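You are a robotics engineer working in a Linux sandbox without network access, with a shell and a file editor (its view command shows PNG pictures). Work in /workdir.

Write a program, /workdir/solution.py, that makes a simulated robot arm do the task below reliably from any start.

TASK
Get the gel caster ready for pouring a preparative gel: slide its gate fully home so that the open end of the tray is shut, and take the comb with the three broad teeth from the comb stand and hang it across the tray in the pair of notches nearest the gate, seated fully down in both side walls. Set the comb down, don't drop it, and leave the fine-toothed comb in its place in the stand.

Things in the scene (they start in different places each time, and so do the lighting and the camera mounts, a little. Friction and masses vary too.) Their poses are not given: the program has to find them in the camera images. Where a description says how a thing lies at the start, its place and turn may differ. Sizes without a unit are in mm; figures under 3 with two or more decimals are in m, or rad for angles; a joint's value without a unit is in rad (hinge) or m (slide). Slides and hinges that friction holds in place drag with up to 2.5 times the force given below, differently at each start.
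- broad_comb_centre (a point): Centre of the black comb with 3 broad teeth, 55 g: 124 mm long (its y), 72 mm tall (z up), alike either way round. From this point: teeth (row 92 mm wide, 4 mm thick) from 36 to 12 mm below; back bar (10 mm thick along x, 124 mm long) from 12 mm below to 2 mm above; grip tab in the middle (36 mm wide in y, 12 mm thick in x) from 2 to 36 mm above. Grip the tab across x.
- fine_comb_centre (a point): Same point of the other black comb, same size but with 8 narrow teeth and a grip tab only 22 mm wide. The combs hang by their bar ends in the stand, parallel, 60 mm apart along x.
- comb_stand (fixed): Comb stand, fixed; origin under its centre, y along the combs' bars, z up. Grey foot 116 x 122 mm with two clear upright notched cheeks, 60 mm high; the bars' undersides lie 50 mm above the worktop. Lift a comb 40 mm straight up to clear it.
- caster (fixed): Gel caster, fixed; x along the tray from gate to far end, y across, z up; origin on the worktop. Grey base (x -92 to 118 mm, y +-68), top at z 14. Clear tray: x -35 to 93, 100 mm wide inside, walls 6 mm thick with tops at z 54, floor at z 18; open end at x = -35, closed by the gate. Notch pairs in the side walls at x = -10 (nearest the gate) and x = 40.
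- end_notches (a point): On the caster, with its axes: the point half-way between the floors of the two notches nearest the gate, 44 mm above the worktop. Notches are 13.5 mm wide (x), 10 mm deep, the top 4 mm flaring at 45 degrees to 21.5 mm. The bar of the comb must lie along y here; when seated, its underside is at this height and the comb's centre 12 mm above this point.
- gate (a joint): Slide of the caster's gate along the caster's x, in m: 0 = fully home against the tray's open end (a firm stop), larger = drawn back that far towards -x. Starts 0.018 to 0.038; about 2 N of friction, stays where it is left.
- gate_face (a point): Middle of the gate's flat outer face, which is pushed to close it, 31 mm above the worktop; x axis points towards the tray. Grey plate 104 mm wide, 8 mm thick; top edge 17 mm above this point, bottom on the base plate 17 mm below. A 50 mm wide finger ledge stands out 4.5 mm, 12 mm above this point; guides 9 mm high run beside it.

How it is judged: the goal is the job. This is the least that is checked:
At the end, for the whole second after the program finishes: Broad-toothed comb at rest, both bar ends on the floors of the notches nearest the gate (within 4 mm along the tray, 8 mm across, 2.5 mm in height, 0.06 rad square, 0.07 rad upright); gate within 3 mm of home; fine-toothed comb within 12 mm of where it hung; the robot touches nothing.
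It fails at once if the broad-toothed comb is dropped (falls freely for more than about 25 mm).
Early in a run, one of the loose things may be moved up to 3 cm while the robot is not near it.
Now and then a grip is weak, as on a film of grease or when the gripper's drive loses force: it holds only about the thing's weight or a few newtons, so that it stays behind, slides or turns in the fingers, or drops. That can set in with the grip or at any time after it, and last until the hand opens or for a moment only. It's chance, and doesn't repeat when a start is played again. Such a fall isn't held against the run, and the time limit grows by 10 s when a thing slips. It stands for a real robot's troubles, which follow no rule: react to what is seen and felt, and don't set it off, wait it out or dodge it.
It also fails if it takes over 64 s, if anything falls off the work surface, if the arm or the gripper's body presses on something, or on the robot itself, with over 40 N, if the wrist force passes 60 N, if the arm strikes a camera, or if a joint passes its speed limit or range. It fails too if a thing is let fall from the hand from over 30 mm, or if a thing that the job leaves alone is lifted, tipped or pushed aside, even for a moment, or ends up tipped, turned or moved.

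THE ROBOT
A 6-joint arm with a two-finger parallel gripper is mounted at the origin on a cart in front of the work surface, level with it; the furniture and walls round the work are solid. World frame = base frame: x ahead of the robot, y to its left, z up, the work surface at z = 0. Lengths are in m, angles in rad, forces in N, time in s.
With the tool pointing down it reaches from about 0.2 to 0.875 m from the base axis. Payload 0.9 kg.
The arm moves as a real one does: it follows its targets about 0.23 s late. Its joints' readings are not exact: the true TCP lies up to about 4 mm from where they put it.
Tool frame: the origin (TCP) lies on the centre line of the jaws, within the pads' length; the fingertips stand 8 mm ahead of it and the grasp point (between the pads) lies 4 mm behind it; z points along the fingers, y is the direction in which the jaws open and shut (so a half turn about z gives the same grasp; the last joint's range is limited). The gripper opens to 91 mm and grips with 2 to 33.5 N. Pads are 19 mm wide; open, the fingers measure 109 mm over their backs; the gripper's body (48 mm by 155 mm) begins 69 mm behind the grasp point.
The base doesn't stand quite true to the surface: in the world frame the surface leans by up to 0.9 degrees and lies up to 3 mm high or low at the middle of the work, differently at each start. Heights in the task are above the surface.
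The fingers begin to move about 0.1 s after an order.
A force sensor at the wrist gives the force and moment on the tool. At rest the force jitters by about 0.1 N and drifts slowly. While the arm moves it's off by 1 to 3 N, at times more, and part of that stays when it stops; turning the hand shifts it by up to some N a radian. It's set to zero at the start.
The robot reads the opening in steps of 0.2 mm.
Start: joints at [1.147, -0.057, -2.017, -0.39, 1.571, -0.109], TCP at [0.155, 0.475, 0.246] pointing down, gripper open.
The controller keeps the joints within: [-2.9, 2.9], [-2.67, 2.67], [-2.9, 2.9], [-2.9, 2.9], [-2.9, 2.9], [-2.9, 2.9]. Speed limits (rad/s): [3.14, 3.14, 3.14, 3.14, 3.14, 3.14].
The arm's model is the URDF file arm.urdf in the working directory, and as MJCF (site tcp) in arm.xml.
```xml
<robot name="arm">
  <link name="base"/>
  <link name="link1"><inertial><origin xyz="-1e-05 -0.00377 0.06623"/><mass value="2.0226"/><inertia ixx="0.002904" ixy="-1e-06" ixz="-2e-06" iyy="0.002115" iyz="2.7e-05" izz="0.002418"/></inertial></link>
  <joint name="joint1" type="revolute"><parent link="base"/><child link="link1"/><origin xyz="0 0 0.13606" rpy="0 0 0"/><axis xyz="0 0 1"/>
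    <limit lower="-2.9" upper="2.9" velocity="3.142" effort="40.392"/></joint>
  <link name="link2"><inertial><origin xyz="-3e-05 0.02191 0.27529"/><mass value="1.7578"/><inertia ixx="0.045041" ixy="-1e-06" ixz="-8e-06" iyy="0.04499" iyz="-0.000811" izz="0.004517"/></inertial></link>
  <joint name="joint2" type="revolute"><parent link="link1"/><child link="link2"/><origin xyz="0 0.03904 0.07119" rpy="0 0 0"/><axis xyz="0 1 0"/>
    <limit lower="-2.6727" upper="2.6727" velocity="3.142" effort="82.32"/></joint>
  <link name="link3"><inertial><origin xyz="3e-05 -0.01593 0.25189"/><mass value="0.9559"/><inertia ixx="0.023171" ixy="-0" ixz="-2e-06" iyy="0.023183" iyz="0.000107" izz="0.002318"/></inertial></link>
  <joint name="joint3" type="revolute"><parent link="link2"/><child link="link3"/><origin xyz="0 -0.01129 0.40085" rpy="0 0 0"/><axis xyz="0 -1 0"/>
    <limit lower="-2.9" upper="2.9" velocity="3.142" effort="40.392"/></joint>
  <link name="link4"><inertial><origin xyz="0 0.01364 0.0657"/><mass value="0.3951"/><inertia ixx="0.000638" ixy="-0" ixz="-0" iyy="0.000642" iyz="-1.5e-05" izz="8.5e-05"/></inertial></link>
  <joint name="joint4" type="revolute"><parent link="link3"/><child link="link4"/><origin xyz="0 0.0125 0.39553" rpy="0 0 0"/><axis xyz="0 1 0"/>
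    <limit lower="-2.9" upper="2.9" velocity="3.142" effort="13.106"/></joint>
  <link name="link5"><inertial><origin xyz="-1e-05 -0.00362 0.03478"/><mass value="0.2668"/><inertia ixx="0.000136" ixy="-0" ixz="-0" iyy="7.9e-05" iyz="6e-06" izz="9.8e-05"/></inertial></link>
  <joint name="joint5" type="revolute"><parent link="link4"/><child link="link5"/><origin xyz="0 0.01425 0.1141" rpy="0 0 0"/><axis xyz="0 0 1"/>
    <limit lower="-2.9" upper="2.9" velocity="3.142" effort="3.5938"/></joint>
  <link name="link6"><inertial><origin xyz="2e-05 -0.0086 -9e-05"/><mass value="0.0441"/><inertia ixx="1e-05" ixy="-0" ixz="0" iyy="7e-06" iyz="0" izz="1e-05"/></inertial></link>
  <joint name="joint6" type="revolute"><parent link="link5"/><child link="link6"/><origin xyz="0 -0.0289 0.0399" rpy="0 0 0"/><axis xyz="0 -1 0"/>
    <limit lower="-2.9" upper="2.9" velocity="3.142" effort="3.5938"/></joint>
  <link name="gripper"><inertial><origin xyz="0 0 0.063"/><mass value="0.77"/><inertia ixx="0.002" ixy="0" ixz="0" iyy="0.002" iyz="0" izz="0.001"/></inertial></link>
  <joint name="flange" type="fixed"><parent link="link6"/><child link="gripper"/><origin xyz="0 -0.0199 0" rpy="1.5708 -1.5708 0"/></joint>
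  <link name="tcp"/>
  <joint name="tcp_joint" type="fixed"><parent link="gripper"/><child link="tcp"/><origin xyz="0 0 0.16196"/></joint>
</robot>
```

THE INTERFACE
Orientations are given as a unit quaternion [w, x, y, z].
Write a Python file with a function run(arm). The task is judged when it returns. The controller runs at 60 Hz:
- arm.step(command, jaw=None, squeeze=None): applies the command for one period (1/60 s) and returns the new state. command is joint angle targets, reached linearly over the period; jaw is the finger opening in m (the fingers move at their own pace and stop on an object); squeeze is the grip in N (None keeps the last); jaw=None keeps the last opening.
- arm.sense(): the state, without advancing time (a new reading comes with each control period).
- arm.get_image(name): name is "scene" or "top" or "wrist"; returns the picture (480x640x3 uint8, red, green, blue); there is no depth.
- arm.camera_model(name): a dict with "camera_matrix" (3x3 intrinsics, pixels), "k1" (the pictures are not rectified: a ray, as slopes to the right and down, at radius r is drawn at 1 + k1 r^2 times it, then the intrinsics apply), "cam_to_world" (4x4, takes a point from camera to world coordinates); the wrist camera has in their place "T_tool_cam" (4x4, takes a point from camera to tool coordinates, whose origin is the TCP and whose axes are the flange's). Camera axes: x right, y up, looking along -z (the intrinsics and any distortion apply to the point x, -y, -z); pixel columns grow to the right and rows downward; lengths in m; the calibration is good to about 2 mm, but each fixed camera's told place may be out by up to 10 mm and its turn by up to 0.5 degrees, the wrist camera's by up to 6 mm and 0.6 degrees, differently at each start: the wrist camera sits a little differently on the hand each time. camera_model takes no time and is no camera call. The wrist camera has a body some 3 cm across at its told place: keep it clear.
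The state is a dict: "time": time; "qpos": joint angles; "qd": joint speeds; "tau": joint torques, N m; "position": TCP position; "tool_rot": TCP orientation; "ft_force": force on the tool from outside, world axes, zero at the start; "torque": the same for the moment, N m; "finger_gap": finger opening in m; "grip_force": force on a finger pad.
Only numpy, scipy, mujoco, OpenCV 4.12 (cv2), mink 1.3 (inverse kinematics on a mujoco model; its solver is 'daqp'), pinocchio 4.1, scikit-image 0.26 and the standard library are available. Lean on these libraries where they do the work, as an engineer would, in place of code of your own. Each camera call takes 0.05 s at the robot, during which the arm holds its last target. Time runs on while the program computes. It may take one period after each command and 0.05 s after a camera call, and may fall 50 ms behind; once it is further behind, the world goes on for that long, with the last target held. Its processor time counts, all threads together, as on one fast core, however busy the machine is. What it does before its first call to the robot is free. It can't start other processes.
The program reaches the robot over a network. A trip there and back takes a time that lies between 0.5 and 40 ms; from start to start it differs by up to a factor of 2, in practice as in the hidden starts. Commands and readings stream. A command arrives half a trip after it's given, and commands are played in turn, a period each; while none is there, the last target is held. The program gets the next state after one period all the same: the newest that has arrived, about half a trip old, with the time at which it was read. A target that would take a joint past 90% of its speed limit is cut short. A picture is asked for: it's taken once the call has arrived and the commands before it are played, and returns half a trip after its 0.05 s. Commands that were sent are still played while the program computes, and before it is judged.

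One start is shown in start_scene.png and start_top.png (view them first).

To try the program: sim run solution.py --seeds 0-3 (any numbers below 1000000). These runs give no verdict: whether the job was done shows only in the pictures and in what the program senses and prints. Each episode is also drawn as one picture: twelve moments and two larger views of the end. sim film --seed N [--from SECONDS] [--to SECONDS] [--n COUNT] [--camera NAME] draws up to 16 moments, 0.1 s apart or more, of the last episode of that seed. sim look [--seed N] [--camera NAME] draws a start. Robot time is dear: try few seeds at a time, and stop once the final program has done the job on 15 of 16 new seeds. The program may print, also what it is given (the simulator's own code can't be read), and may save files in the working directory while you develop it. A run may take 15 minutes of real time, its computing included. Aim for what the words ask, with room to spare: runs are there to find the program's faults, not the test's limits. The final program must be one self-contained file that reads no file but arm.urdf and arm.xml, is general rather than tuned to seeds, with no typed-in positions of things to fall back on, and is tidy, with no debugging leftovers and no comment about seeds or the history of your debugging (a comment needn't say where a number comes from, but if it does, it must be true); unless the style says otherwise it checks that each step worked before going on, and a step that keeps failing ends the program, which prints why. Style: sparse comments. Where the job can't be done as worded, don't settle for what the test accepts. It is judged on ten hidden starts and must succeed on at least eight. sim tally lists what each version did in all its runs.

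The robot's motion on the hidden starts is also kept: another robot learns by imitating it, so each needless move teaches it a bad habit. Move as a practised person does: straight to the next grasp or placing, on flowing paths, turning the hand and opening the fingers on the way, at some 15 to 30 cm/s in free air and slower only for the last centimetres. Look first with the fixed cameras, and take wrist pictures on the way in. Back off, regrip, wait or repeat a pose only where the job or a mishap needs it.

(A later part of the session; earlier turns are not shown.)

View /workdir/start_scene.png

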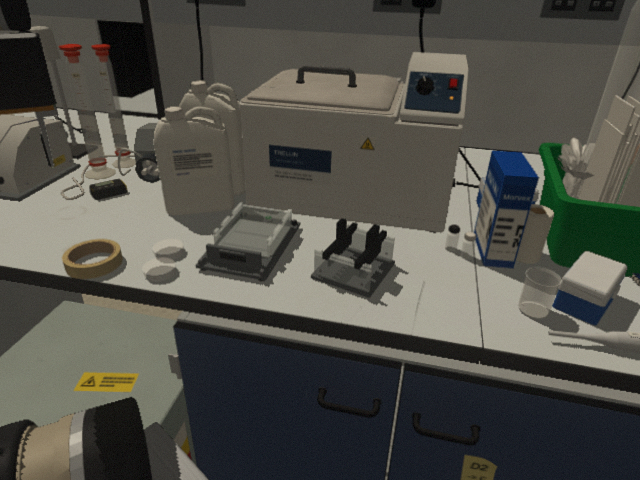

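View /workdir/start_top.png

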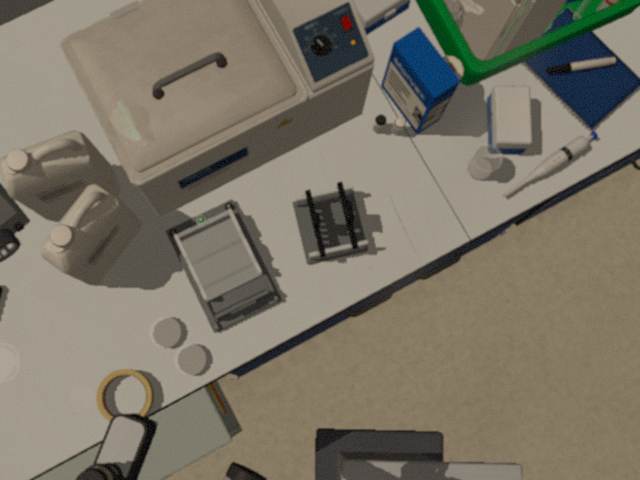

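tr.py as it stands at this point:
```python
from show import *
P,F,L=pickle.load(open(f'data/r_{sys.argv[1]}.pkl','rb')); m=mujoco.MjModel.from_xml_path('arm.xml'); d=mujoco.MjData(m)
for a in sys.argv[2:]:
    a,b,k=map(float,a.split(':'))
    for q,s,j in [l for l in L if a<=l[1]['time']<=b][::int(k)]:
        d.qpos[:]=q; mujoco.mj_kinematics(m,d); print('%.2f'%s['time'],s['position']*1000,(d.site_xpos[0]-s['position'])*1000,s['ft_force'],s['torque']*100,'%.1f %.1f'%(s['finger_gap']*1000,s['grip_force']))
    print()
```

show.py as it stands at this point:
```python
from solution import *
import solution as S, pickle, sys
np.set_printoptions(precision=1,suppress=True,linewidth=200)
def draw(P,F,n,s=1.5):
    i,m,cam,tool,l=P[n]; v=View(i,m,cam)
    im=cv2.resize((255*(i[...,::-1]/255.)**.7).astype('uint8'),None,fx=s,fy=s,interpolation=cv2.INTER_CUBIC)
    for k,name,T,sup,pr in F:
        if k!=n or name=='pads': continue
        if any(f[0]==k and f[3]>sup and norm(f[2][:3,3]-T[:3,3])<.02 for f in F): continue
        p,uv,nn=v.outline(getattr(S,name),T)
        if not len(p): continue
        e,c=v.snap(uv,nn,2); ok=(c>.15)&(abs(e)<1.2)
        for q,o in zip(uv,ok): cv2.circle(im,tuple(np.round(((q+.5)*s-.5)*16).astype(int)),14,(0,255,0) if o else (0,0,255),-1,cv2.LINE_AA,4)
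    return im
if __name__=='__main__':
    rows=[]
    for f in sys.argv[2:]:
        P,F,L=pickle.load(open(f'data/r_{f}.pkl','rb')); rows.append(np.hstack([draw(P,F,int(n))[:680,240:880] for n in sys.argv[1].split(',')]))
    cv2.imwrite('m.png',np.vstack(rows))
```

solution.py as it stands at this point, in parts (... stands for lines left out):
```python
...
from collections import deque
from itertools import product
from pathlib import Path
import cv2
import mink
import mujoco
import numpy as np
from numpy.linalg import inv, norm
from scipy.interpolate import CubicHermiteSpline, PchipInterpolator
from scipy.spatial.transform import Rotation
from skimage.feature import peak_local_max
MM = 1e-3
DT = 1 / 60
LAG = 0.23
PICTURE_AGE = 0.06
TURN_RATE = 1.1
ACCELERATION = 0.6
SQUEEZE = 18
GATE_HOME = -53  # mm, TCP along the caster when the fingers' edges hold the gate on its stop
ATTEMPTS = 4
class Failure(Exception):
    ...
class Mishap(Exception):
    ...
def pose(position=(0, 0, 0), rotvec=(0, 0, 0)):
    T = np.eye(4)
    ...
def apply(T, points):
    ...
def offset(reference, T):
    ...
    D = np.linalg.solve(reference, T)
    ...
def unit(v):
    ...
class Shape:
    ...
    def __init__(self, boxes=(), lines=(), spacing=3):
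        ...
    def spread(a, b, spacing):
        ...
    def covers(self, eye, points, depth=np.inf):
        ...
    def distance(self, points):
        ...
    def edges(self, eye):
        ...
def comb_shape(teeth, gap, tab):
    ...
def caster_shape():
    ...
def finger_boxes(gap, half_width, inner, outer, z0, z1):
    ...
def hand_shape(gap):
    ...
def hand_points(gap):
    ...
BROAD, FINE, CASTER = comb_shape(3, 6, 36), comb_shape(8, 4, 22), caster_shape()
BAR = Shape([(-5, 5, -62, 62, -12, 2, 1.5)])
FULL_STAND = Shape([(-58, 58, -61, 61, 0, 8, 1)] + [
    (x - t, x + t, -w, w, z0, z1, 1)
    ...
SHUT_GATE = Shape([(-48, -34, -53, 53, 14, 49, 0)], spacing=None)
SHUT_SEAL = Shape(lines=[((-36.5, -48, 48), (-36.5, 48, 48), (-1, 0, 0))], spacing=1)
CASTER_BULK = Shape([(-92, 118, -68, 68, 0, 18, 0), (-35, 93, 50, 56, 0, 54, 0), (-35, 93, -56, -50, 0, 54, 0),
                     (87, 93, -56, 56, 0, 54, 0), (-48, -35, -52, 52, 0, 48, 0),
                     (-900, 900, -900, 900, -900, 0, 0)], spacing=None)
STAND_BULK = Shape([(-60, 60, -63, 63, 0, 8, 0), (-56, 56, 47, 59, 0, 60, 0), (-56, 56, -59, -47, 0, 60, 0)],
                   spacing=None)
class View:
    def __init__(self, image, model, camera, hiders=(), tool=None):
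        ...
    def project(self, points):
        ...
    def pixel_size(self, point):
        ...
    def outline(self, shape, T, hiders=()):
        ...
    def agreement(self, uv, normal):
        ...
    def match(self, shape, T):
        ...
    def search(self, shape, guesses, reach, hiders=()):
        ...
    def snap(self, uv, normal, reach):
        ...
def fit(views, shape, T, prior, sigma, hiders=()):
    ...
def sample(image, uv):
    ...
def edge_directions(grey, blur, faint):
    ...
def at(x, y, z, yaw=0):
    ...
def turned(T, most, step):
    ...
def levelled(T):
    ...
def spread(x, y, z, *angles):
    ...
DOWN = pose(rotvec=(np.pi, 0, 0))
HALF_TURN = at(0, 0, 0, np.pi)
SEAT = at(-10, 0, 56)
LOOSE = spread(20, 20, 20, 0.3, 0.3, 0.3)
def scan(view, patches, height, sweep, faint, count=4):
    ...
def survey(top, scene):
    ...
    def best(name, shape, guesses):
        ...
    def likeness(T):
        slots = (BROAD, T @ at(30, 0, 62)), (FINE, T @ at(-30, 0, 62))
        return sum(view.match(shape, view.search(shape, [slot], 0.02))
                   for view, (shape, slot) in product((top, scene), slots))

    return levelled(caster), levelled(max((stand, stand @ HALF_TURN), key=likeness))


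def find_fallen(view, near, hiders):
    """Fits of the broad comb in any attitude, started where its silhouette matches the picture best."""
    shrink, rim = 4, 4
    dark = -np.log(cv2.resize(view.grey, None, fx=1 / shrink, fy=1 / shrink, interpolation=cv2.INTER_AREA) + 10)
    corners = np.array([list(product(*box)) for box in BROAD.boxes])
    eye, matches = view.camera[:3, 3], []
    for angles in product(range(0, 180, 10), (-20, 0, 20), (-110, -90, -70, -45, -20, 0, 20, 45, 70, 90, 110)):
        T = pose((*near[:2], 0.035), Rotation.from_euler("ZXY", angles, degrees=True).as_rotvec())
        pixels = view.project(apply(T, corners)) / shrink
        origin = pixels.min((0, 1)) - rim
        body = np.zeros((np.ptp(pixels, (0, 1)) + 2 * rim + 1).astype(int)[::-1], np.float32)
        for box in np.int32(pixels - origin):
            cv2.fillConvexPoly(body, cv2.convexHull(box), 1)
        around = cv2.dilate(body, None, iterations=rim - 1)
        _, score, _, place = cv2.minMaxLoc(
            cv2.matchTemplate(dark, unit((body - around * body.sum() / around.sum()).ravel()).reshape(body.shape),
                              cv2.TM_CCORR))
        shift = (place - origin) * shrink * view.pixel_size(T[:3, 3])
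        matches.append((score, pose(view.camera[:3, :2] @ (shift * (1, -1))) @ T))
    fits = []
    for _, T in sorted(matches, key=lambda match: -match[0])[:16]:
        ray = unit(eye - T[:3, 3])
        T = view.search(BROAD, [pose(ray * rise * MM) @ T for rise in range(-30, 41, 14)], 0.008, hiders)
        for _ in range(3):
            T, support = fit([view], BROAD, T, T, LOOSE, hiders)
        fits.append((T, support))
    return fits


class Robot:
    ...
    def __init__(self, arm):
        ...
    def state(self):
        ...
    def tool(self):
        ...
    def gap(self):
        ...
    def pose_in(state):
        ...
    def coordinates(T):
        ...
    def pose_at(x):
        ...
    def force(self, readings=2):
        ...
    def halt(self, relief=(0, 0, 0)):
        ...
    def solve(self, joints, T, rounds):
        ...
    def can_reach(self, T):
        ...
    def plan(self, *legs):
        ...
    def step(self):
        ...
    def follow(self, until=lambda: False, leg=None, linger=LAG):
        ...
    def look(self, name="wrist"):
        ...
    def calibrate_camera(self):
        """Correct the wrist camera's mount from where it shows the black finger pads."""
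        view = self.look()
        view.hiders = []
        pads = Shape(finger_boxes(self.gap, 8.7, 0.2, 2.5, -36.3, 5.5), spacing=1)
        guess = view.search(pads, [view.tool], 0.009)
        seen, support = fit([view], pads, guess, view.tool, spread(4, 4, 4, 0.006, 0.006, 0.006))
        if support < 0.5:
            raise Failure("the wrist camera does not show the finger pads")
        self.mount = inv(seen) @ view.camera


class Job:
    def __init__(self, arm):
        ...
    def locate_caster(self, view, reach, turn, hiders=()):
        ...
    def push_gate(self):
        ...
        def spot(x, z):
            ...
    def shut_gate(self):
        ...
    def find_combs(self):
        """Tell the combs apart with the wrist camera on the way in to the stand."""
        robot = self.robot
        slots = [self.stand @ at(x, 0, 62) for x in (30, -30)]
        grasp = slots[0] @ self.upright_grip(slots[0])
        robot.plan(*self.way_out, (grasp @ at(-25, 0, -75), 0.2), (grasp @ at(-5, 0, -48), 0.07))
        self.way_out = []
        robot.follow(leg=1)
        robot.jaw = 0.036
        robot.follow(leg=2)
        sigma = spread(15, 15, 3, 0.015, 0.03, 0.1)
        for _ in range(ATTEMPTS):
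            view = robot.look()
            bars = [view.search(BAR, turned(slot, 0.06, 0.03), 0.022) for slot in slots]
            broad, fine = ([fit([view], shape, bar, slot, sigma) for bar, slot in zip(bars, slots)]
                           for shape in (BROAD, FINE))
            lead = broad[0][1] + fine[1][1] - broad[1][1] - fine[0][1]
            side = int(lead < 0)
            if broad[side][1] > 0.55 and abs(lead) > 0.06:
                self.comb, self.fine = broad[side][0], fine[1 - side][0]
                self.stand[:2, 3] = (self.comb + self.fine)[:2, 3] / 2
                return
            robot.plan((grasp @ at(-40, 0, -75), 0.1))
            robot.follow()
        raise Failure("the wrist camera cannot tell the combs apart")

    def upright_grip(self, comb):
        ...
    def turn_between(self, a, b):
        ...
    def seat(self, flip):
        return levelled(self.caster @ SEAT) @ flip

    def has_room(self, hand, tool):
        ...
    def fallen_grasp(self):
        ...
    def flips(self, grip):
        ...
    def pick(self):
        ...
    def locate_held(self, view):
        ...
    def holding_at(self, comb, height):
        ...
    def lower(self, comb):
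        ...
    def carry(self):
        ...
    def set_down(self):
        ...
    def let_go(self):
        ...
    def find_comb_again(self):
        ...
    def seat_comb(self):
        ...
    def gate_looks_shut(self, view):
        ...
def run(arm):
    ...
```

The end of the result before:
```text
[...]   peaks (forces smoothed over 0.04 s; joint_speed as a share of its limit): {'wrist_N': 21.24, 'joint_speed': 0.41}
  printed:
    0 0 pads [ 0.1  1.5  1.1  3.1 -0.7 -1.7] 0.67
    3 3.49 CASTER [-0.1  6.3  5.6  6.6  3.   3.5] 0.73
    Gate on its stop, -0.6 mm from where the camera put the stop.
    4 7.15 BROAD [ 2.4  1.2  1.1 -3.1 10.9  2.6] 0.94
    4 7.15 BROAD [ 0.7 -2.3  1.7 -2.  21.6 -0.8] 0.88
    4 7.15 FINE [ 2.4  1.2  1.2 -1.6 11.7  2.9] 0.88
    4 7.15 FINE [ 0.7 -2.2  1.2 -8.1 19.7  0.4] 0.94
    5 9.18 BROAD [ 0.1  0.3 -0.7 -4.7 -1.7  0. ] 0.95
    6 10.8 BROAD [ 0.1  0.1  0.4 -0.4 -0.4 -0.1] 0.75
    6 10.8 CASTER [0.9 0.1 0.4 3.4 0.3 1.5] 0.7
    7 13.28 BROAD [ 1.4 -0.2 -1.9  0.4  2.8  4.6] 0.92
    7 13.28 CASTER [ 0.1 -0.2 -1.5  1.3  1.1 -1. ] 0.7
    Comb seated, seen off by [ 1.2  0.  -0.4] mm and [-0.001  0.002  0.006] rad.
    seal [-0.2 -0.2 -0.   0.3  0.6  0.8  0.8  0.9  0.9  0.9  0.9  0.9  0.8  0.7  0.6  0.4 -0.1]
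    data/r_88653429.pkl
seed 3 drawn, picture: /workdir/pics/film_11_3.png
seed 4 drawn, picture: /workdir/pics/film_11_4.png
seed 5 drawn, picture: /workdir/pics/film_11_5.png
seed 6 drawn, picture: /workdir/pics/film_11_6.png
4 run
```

```bash
cd /workdir; python tr.py 88652701 3.9:4.9:2 10.9:11.5:2; cat > t6.py <<'E'
from show import *
import glob
np.set_printoptions(precision=2)
def tab(v,sh,T):
    p,uv,n=v.outline(sh,T); k=(abs(p[:,1])<.019)&(abs(p[:,1])>.009)&(p[:,2]>0)
    return v.agreement(uv[None,k],n[k]).mean()
for f in sorted(glob.glob('data/r_*')):
    P,F,L=pickle.load(open(f,'rb')); i,m,cam,tool,l=P[4]; v=View(i,m,cam,[(hand_shape(.036),tool)])
    print([(x[1][0],round(float(x[3]),2),round(float(tab(v,getattr(S,x[1]),x[2])),2)) for x in F if x[0]==4])
E
python t6.py; python show.py 0,3,4 88653429 88652927
```

View /workdir/m.png

```text
3.90 [414.1 299.   33.8] [13.2  6.6 -0.4] [-2.6 -1.8  4. ] [-43.3  59.8 -11.5] 67.9 2.5
3.93 [416.  300.   33.8] [12.5  6.2 -0.4] [-3.3 -3.3  5.5] [-44.5  59.5 -11.5] 67.9 2.5
3.97 [417.8 301.   33.8] [11.6  5.7 -0.5] [-2.5 -2.1  5.5] [-41.5  60.9 -12.1] 67.9 2.5
4.00 [419.5 302.   33.8] [10.6  5.2 -0.5] [-1.9 -2.   5. ] [-45.6  58.  -11.9] 67.9 2.5
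4.03 [421.2 302.9  33.8] [ 9.5  4.6 -0.5] [-1.8 -2.8  5.7] [-43.7  58.1 -12.2] 67.9 2.5
4.07 [422.8 303.7  33.8] [ 8.5  4.  -0.5] [-2.3 -2.1  5.6] [-42.3  58.6 -12.6] 67.9 2.5
4.10 [424.2 304.5  33.8] [ 7.6  3.5 -0.5] [-3.  -2.2  5.3] [-42.   56.9 -12.9] 67.9 2.5
4.13 [425.5 305.2  33.9] [ 6.8  3.1 -0.5] [-3.1 -1.6  4.6] [-43.6  56.2 -11.2] 67.9 2.4
4.17 [426.6 305.8  33.9] [ 6.2  2.7 -0.5] [-2.8 -2.3  5.2] [-42.6  57.6 -12.7] 67.9 2.4
4.20 [427.6 306.4  33.9] [ 5.6  2.5 -0.5] [-2.9 -2.4  5.2] [-43.   56.7 -12.7] 67.9 2.4
4.23 [428.5 306.9  33.9] [ 5.2  2.2 -0.5] [-2.6 -2.3  5.3] [-42.3  56.2 -12.9] 67.9 2.4
4.27 [429.3 307.3  33.9] [ 4.8  2.  -0.5] [-2.5 -1.9  4.9] [-41.8  55.1 -12.8] 67.9 2.4
4.30 [430.  307.7  33.9] [ 4.5  1.9 -0.5] [-3.2 -2.3  5.5] [-42.1  56.7 -12.2] 67.9 2.4
4.33 [430.7 308.1  33.9] [ 4.3  1.7 -0.5] [-2.5 -1.9  5.5] [-41.4  56.3 -12.5] 67.9 2.4
4.37 [431.3 308.4  33.9] [ 4.1  1.6 -0.5] [-1.9 -2.2  5.3] [-40.8  56.  -13.4] 67.9 2.4
4.40 [431.9 308.7  33.9] [ 3.9  1.5 -0.5] [-2.  -2.2  5.5] [-42.   55.8 -12.7] 67.9 2.4
4.43 [432.5 309.   33.9] [ 3.7  1.5 -0.5] [-2.1 -2.   5.4] [-41.2  54.8 -13.6] 67.9 2.4
4.47 [433.  309.3  33.9] [ 3.6  1.4 -0.6] [-2.8 -1.5  5.3] [-39.3  56.9 -14.5] 67.9 2.4
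4.50 [433.4 309.5  33.9] [ 3.6  1.4 -0.5] [-5.9 -3.9  8.4] [-74.2 115.2 -15.5] 67.9 4.5
4.53 [433.4 309.5  33.8] [ 3.9  1.5 -0.5] [-9.6 -6.  12.7] [-103.5  167.5  -16.2] 67.9 6.3
4.57 [433.4 309.6  33.8] [-2.  -1.1  0.4] [-11.5  -7.3  15.1] [-125.5  205.5  -16.4] 67.9 7.6
4.60 [433.5 309.6  33.8] [-2.7 -1.5  1.3] [-13.7  -8.6  17.3] [-146.   240.1  -16.1] 67.9 8.8
4.63 [433.5 309.6  33.8] [-3.6 -2.   2.8] [-13.6  -8.8  17.6] [-146.4  242.3  -17.1] 67.9 8.9
4.67 [433.5 309.6  33.8] [-4.7 -2.6  4.6] [-12.4  -7.6  15.1] [-136.7  222.9  -15.6] 67.9 8.2
4.70 [433.4 309.5  33.9] [-5.6 -3.1  6.8] [-6.5 -4.6  8.6] [-78.7 120.4 -14.4] 67.9 4.7
4.73 [433.3 309.5  34. ] [-6.3 -3.5  9.1] [ 0.  -0.5  1.3] [-19.9  18.1 -10.2] 67.9 1.1
4.77 [433.  309.5  34.5] [-6.6 -3.8 11.3] [ 1.4 -0.4 -0.5] [ -2.7 -12.3  -1.6] 67.9 0.0
4.80 [432.7 309.3  35.4] [-6.6 -3.7 14.1] [ 1.8 -0.1 -1. ] [ -2.  -14.6  -2.1] 67.9 0.0
4.83 [432.  308.9  36.5] [-6.2 -3.4 18.8] [ 1.7  0.  -0.6] [ -0.7 -12.2  -2.4] 67.9 0.0
4.87 [431.1 308.3  37.9] [-5.6 -3.  24.8] [ 0.8  0.2 -0.4] [ -1.5 -11.7  -1.8] 67.9 0.0
4.90 [430.1 307.8  39.6] [-4.9 -2.5 31.4] [ 1.6  0.7 -0.9] [ -2.2 -12.1  -2.8] 67.9 0.0

10.91 [472.  330.2  75. ] [ 0.1 -0.2 -5.3] [-1.8 -1.5 -0.5] [-10.3   7.7  -1.4] 11.9 18.0
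10.94 [472.  330.2  74.2] [ 0.1 -0.2 -5. ] [-1.1 -1.7 -0.7] [-9.4  6.8 -1. ] 11.9 18.0
10.97 [472.  330.2  73.4] [ 0.1 -0.2 -4.7] [-1.  -1.  -0.2] [-8.3  6.7 -1.5] 11.9 18.0
11.01 [472.1 330.2  72.8] [-0.1 -0.2 -4.5] [-1.9 -2.9  2.5] [-19.4  30.2   4.5] 11.9 18.0
11.04 [472.5 330.4  72.8] [-0.5 -0.4 -4.9] [-1.7 -1.9  4.1] [-9.4 30.6  5. ] 11.9 18.0
11.07 [472.9 330.7  72.7] [-0.2 -0.2 -0. ] [-0.8 -1.4  4.5] [-3.7 26.   3.2] 11.9 18.0
11.11 [473.1 330.9  72.7] [-0.5 -0.3  0. ] [-2.3 -2.3  7. ] [-15.3  46.8  -1.1] 11.9 18.0
11.14 [473.4 331.1  72.7] [-0.7 -0.5  0. ] [-2.6 -2.5  8.2] [-22.7  56.4  -1. ] 11.9 18.0
11.18 [473.4 331.1  72.7] [-0.8 -0.6  0. ] [-3.4 -3.1  7.8] [-25.8  60.8  -0.5] 11.9 18.0
11.21 [473.2 330.9  72.2] [-0.5 -0.3  0.5] [-0.7 -1.6 -0.3] [-10.4   5.8  -0.6] 13.1 0.0
11.24 [472.6 330.7  71.5] [ 0.1 -0.2  1.2] [-1.2 -0.8 -0.8] [-5.6 11.3 -1.9] 16.0 0.0
11.28 [472.5 330.6  71.4] [ 0.2 -0.1  1.4] [-0.7 -1.4 -0.1] [-10.2   7.6  -1.3] 20.0 0.0
11.31 [472.4 330.6  71.4] [ 0.2 -0.1  2.3] [-1.1 -1.2  0.1] [-9.5  6.8 -1.1] 24.6 0.0
11.34 [472.3 330.5  71.3] [0.4 0.  4.1] [-1.1 -1.7 -0.1] [-9.   7.2 -1.1] 28.3 0.0
11.38 [472.2 330.5  71.2] [0.4 0.1 6.5] [-1.1 -1.1 -0.2] [-7.9  6.1 -0.7] 30.1 0.0
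11.41 [472.1 330.4  71.1] [0.5 0.1 9.5] [-1.  -1.1  0.3] [-7.7  5.7 -2.1] 31.1 0.0
11.44 [471.8 330.3  71. ] [ 0.8  0.3 12.9] [-1.  -1.2 -0.3] [-8.7  6.3 -1.6] 31.5 0.0
11.47 [471.6 330.1  71.4] [ 1.   0.4 16.2] [-1.7 -1.1 -0. ] [-8.9  7.  -1.4] 31.7 0.0

[('B', 0.93, 0.76), ('F', 0.87, 0.25), ('B', 0.84, 0.49), ('F', 0.94, 0.81)]
[('B', 0.88, 0.89), ('F', 0.78, 0.01), ('B', 0.78, 0.37), ('F', 0.92, 0.91)]
[('B', 0.82, 0.88), ('B', 0.69, 0.07), ('F', 0.73, 0.07), ('F', 0.89, 0.92)]
[('B', 0.93, 0.92), ('B', 0.66, 0.09), ('F', 0.86, 0.05), ('F', 0.85, 0.92)]
[('B', 0.95, 0.85), ('B', 0.83, 0.29), ('F', 0.91, 0.24), ('F', 0.92, 0.89)]
[('B', 0.94, 0.9), ('B', 0.88, 0.14), ('F', 0.88, 0.1), ('F', 0.94, 0.89)]
```

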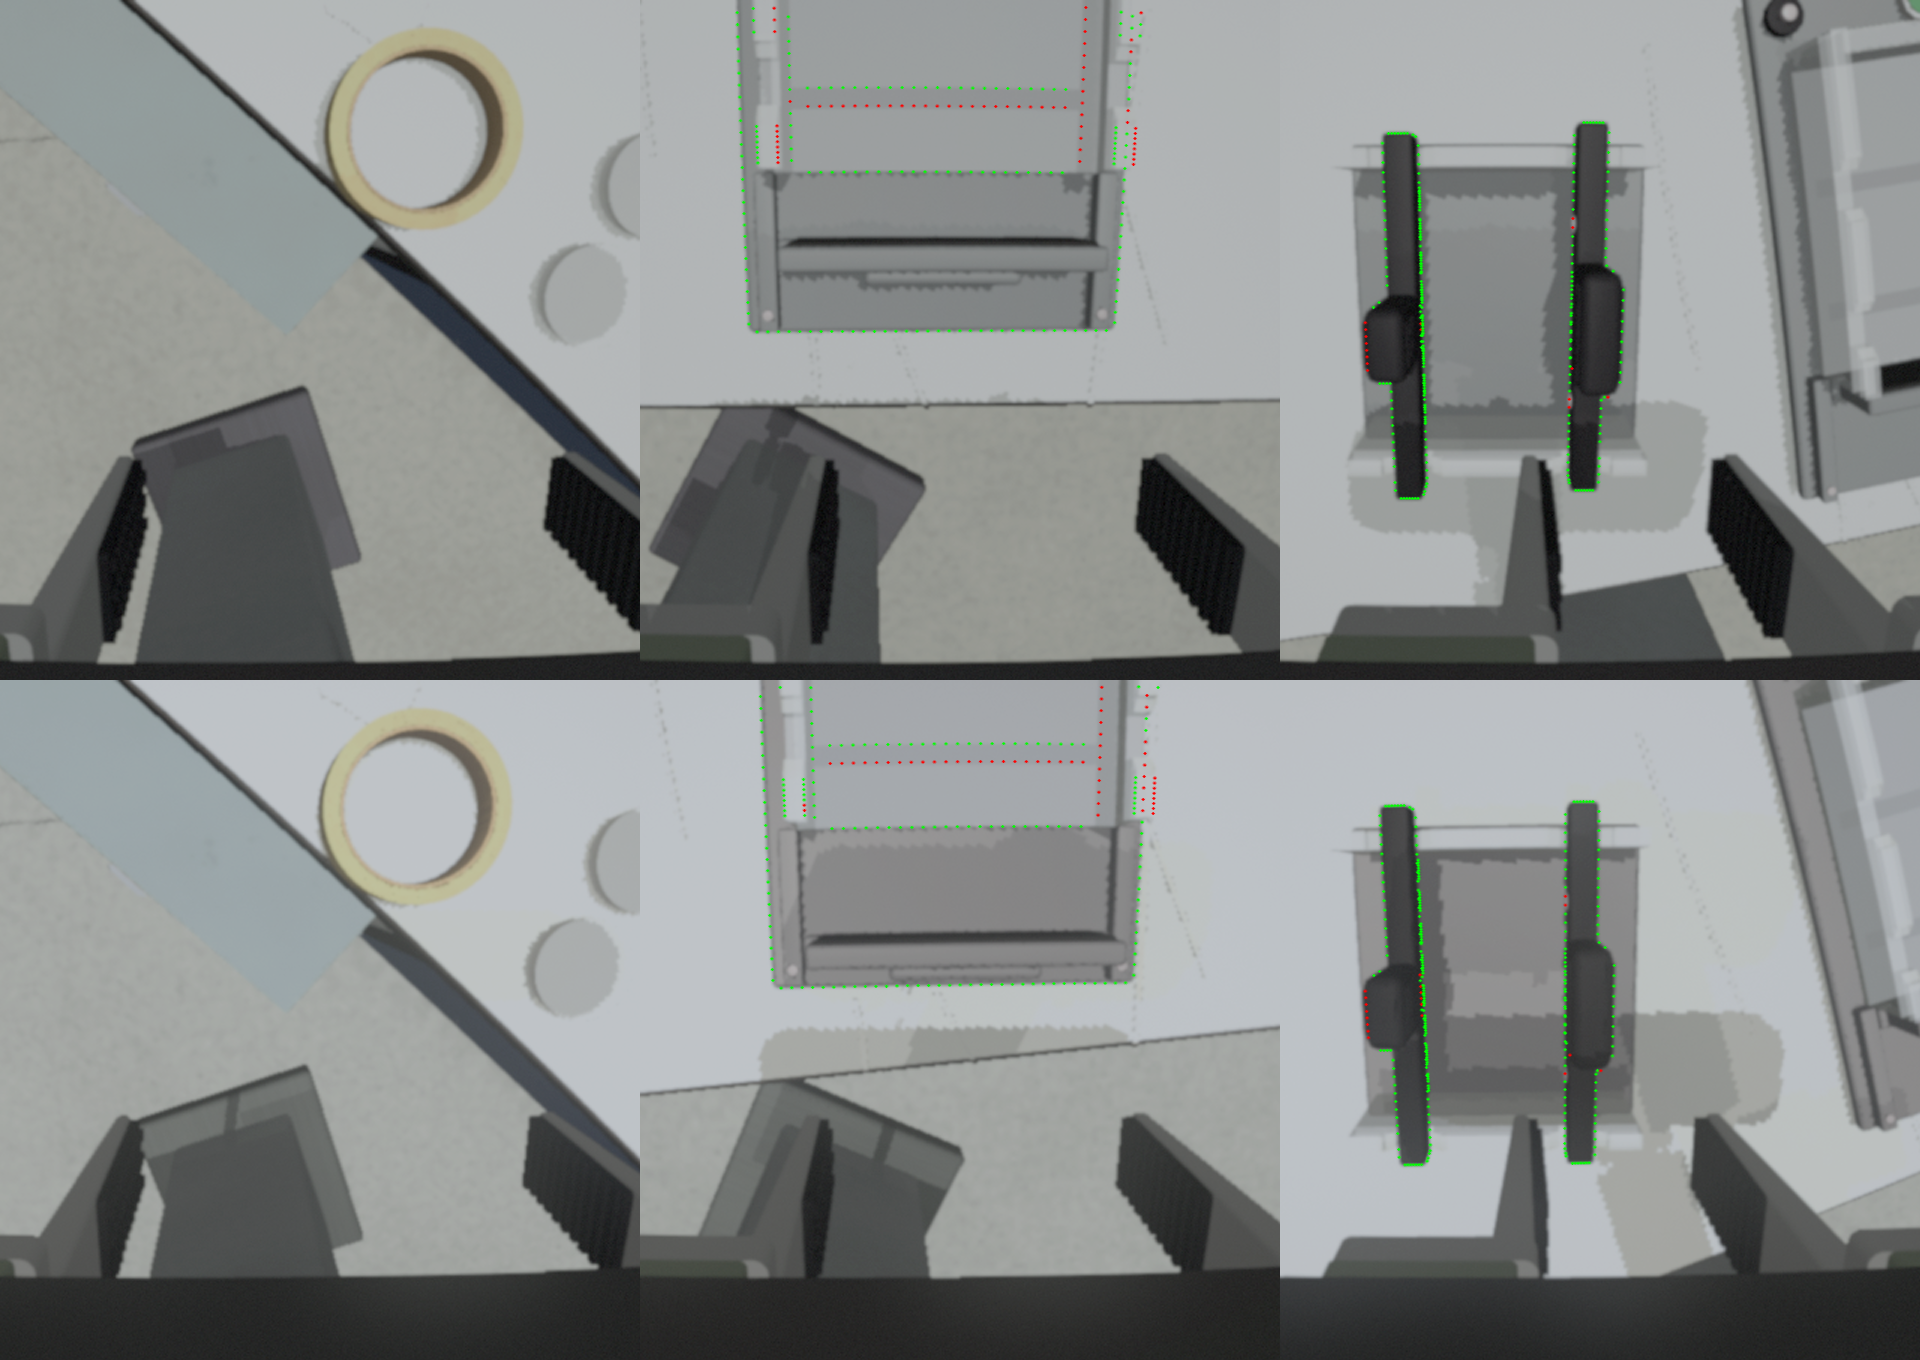

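```bash
cd /workdir; python - <<'E'
s=open('solution.py').read()
s=s.replace('''            lead = broad[0][1] + fine[1][1] - broad[1][1] - fine[0][1]
''','''            first, second = (tab_match(view, BROAD, b) - tab_match(view, FINE, f) for (b, _), (f, _) in zip(broad, fine))
''').replace("side = int(lead < 0)","side = int(second > first)").replace("abs(lead) > 0.06","abs(first - second) > 0.35")
s=s.replace("def find_fallen(",'''def tab_match(view, shape, T):
    """How well the picture bears out the shoulders of a comb's tab."""
    p, uv, normal = view.outline(shape, T)
    shoulder = (np.abs(np.abs(p[:, 1]) - 0.014) < 0.005) & (p[:, 2] > 0)
    return view.agreement(uv[None, shoulder], normal[shoulder]).mean() if shoulder.any() else 0.0


def find_fallen(''')
s=s.replace("if support < 0.5:\n            raise Failure(\"the wrist camera does not show the finger","if support < 0.35:\n            raise Failure(\"the wrist camera does not show the finger")
s=s.replace('''        return levelled(self.caster @ SEAT) @ flip''','''        # The arm gives outwards as it bears down, so the aim is a little short.
        return levelled(self.caster @ SEAT @ at(-0.7, 0, 0)) @ flip''')
open('solution.py','w').write(s)
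E
cat > inj.sh <<'E'
# seed, frames after grip, frames slack
(cat solution.py harness.txt; cat <<X
G=[]
def fault(log,jaw,sq):
    if not G and log and jaw==0 and log[-1][1]['grip_force']>12: G.append(len(log))
    if G and jaw==0 and $2<=len(log)-G[0]<$2+$3: return .0145,sq
    return jaw,sq
X
) > dev.py; sim run dev.py --seeds $1 | grep -v -E '^ +(0|3|4) '
E
sh inj.sh 7 2 30; sh inj.sh 8 75 20; sh inj.sh 9 115 20
```

```text
seed 7: ran (18.43 s, 0.66 s of it while the program computed)
  peaks (forces smoothed over 0.04 s; joint_speed as a share of its limit): {'wrist_N': 22.92, 'joint_speed': 0.6}
  printed:
    Gate on its stop, -0.4 mm from where the camera put the stop.
    5 8.54 BROAD [-0.  -0.4  0.   1.   0.  -0.1] 0.22
    5 8.54 BROAD [ 0.5 -0.7 -1.4  5.3 -0.3  2.1] 0.23
    Mishap: the comb slipped out of the fingers.
    6 9.77 BROAD [ -0.8  -0.7   0.6 -14.  -13.3   5.2] 0.96
    6 9.77 CASTER [-1.8 -0.9  0.8  3.2  1.5  0.7] 0.59
    7 12.37 BROAD [-0.2 -1.5 -0.2  2.4  0.5  0.1] 0.91
    8 13.95 BROAD [-0.1  0.8  0.2  2.1  0.3  0.5] 0.68
    8 13.95 BROAD [ 0.1  0.6 -0.   2.9  0.   1.2] 0.57
    8 13.95 CASTER [ 2.6  1.4  0.1  4.5 -2.8  0.7] 0.67
    9 16.98 BROAD [-1.   0.8 -1.7  1.2 -5.9  7.6] 0.94
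    9 16.98 CASTER [-0.1 -0.  -1.4  3.  -6.9 -1. ] 0.71
    Comb seated, seen off by [-0.5  0.9 -0.3] mm and [-0.002  0.001  0.009] rad.
    seal [-0.2 -0.2 -0.1  0.2  0.5  0.7  0.8  0.9  0.9  0.9  0.9  0.9  0.8  0.7  0.5  0.2 -0.3]
    data/r_88699634.pkl
seed 7 drawn, picture: /workdir/pics/film_12_7.png
1 run
seed 8: ran (15.1 s, 1.07 s of it while the program computed)
  peaks (forces smoothed over 0.04 s; joint_speed as a share of its limit): {'wrist_N': 20.74, 'joint_speed': 0.35}
  printed:
    Gate on its stop, -0.3 mm from where the camera put the stop.
    5 9.84 BROAD [-0.2 -0.1 -0.1  1.   0.8 -0.5] 0.93
    Mishap: the comb slipped out of the fingers.
    6 12.14 BROAD [  0.3  -5.4  -2.8 -17.7  -4.    2.2] 0.54
    7 13.02 CASTER [-0.2  0.2 -1.4 -0.1  1.6 -0.2] 0.87
    comb in caster [-16.042 101.028  14.055] tab dir [ 0.249 -0.934  0.256] bar [-0.952 -0.284 -0.112]
    Stopped: the comb lies where the hand has no safe grasp on its tab.
    data/r_88720179.pkl
seed 8 drawn, picture: /workdir/pics/film_13_8.png
1 run
seed 9: ran (22.96 s, 1.27 s of it while the program computed)
  peaks (forces smoothed over 0.04 s; joint_speed as a share of its limit): {'wrist_N': 22.74, 'joint_speed': 0.84}
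  printed:
    Gate on its stop, +0.6 mm from where the camera put the stop.
    5 8.57 BROAD [-0.   0.3 -1.7 -5.8 -1.7  0.7] 0.95
    6 10.28 BROAD [-0.   1.  -0.1  0.3 -0.1  0.1] 0.31
    6 10.28 BROAD [0.  0.3 0.3 0.6 0.  0.1] 0.18
    6 10.28 CASTER [-0.   0.8 -0.2  2.4  2.1 -0.3] 0.47
    Mishap: the comb slipped out of the fingers.
    7 11.31 BROAD [ 3.1  3.1 -1.1  6.9  4.4  0.4] 0.37
    8 12.24 CASTER [ 0.   0.1 -0.8  5.4  1.4  0. ] 0.77
    comb in caster [-5.408  3.714 54.025] tab dir [ 0.852 -0.003  0.524] bar [-0.002  1.     0.009]
    grasp 0.036 [ 0.  0. 19.] [ 0.574 -0.    -0.819] [-0.397  0.007 -0.918]
    10 14.88 BROAD [ -1.7  -0.1   0.7  -5.6 -40.2 -12.5] 0.64
    comb in caster [-5.714  3.572 55.869] tab dir [0.83  0.003 0.558] bar [ 0.     1.    -0.005]
    grasp 0.036 [ 0.  0. 19.] [ 0.574 -0.    -0.819] [-0.36  -0.005 -0.933]
    11 17.45 BROAD [ 0.  -0.2 -1.2 -0.5  9.1  1.7] 1.0
    12 18.72 BROAD [-0.1 -0.  -0.1 -0.1 -0.3  0.2] 1.0
    12 18.72 CASTER [ 0.1 -2.1 -0.1 -1.9 -1.3  1.1] 0.79
    13 21.52 BROAD [ 1.9 -0.3 -0.2 -5.6  4.2  1. ] 0.85
    13 21.52 CASTER [ 0.5  0.6 -0.5 -1.2 -2.5 -0.2] 0.78
    Comb seated, seen off by [ 1.6 -1.   0.3] mm and [-0.004  0.007  0.001] rad.
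    seal [ 0.2  0.5  0.7  0.8  0.9  0.9  0.9  0.9  0.8  0.7  0.6  0.4  0.1 -0.  -0.1 -0.1 -0.1]
    data/r_88749881.pkl
seed 9 drawn, picture: /workdir/pics/film_14_9.png
1 run
```

View /workdir/pics/film_13_8.png

View /workdir/pics/film_14_9.png

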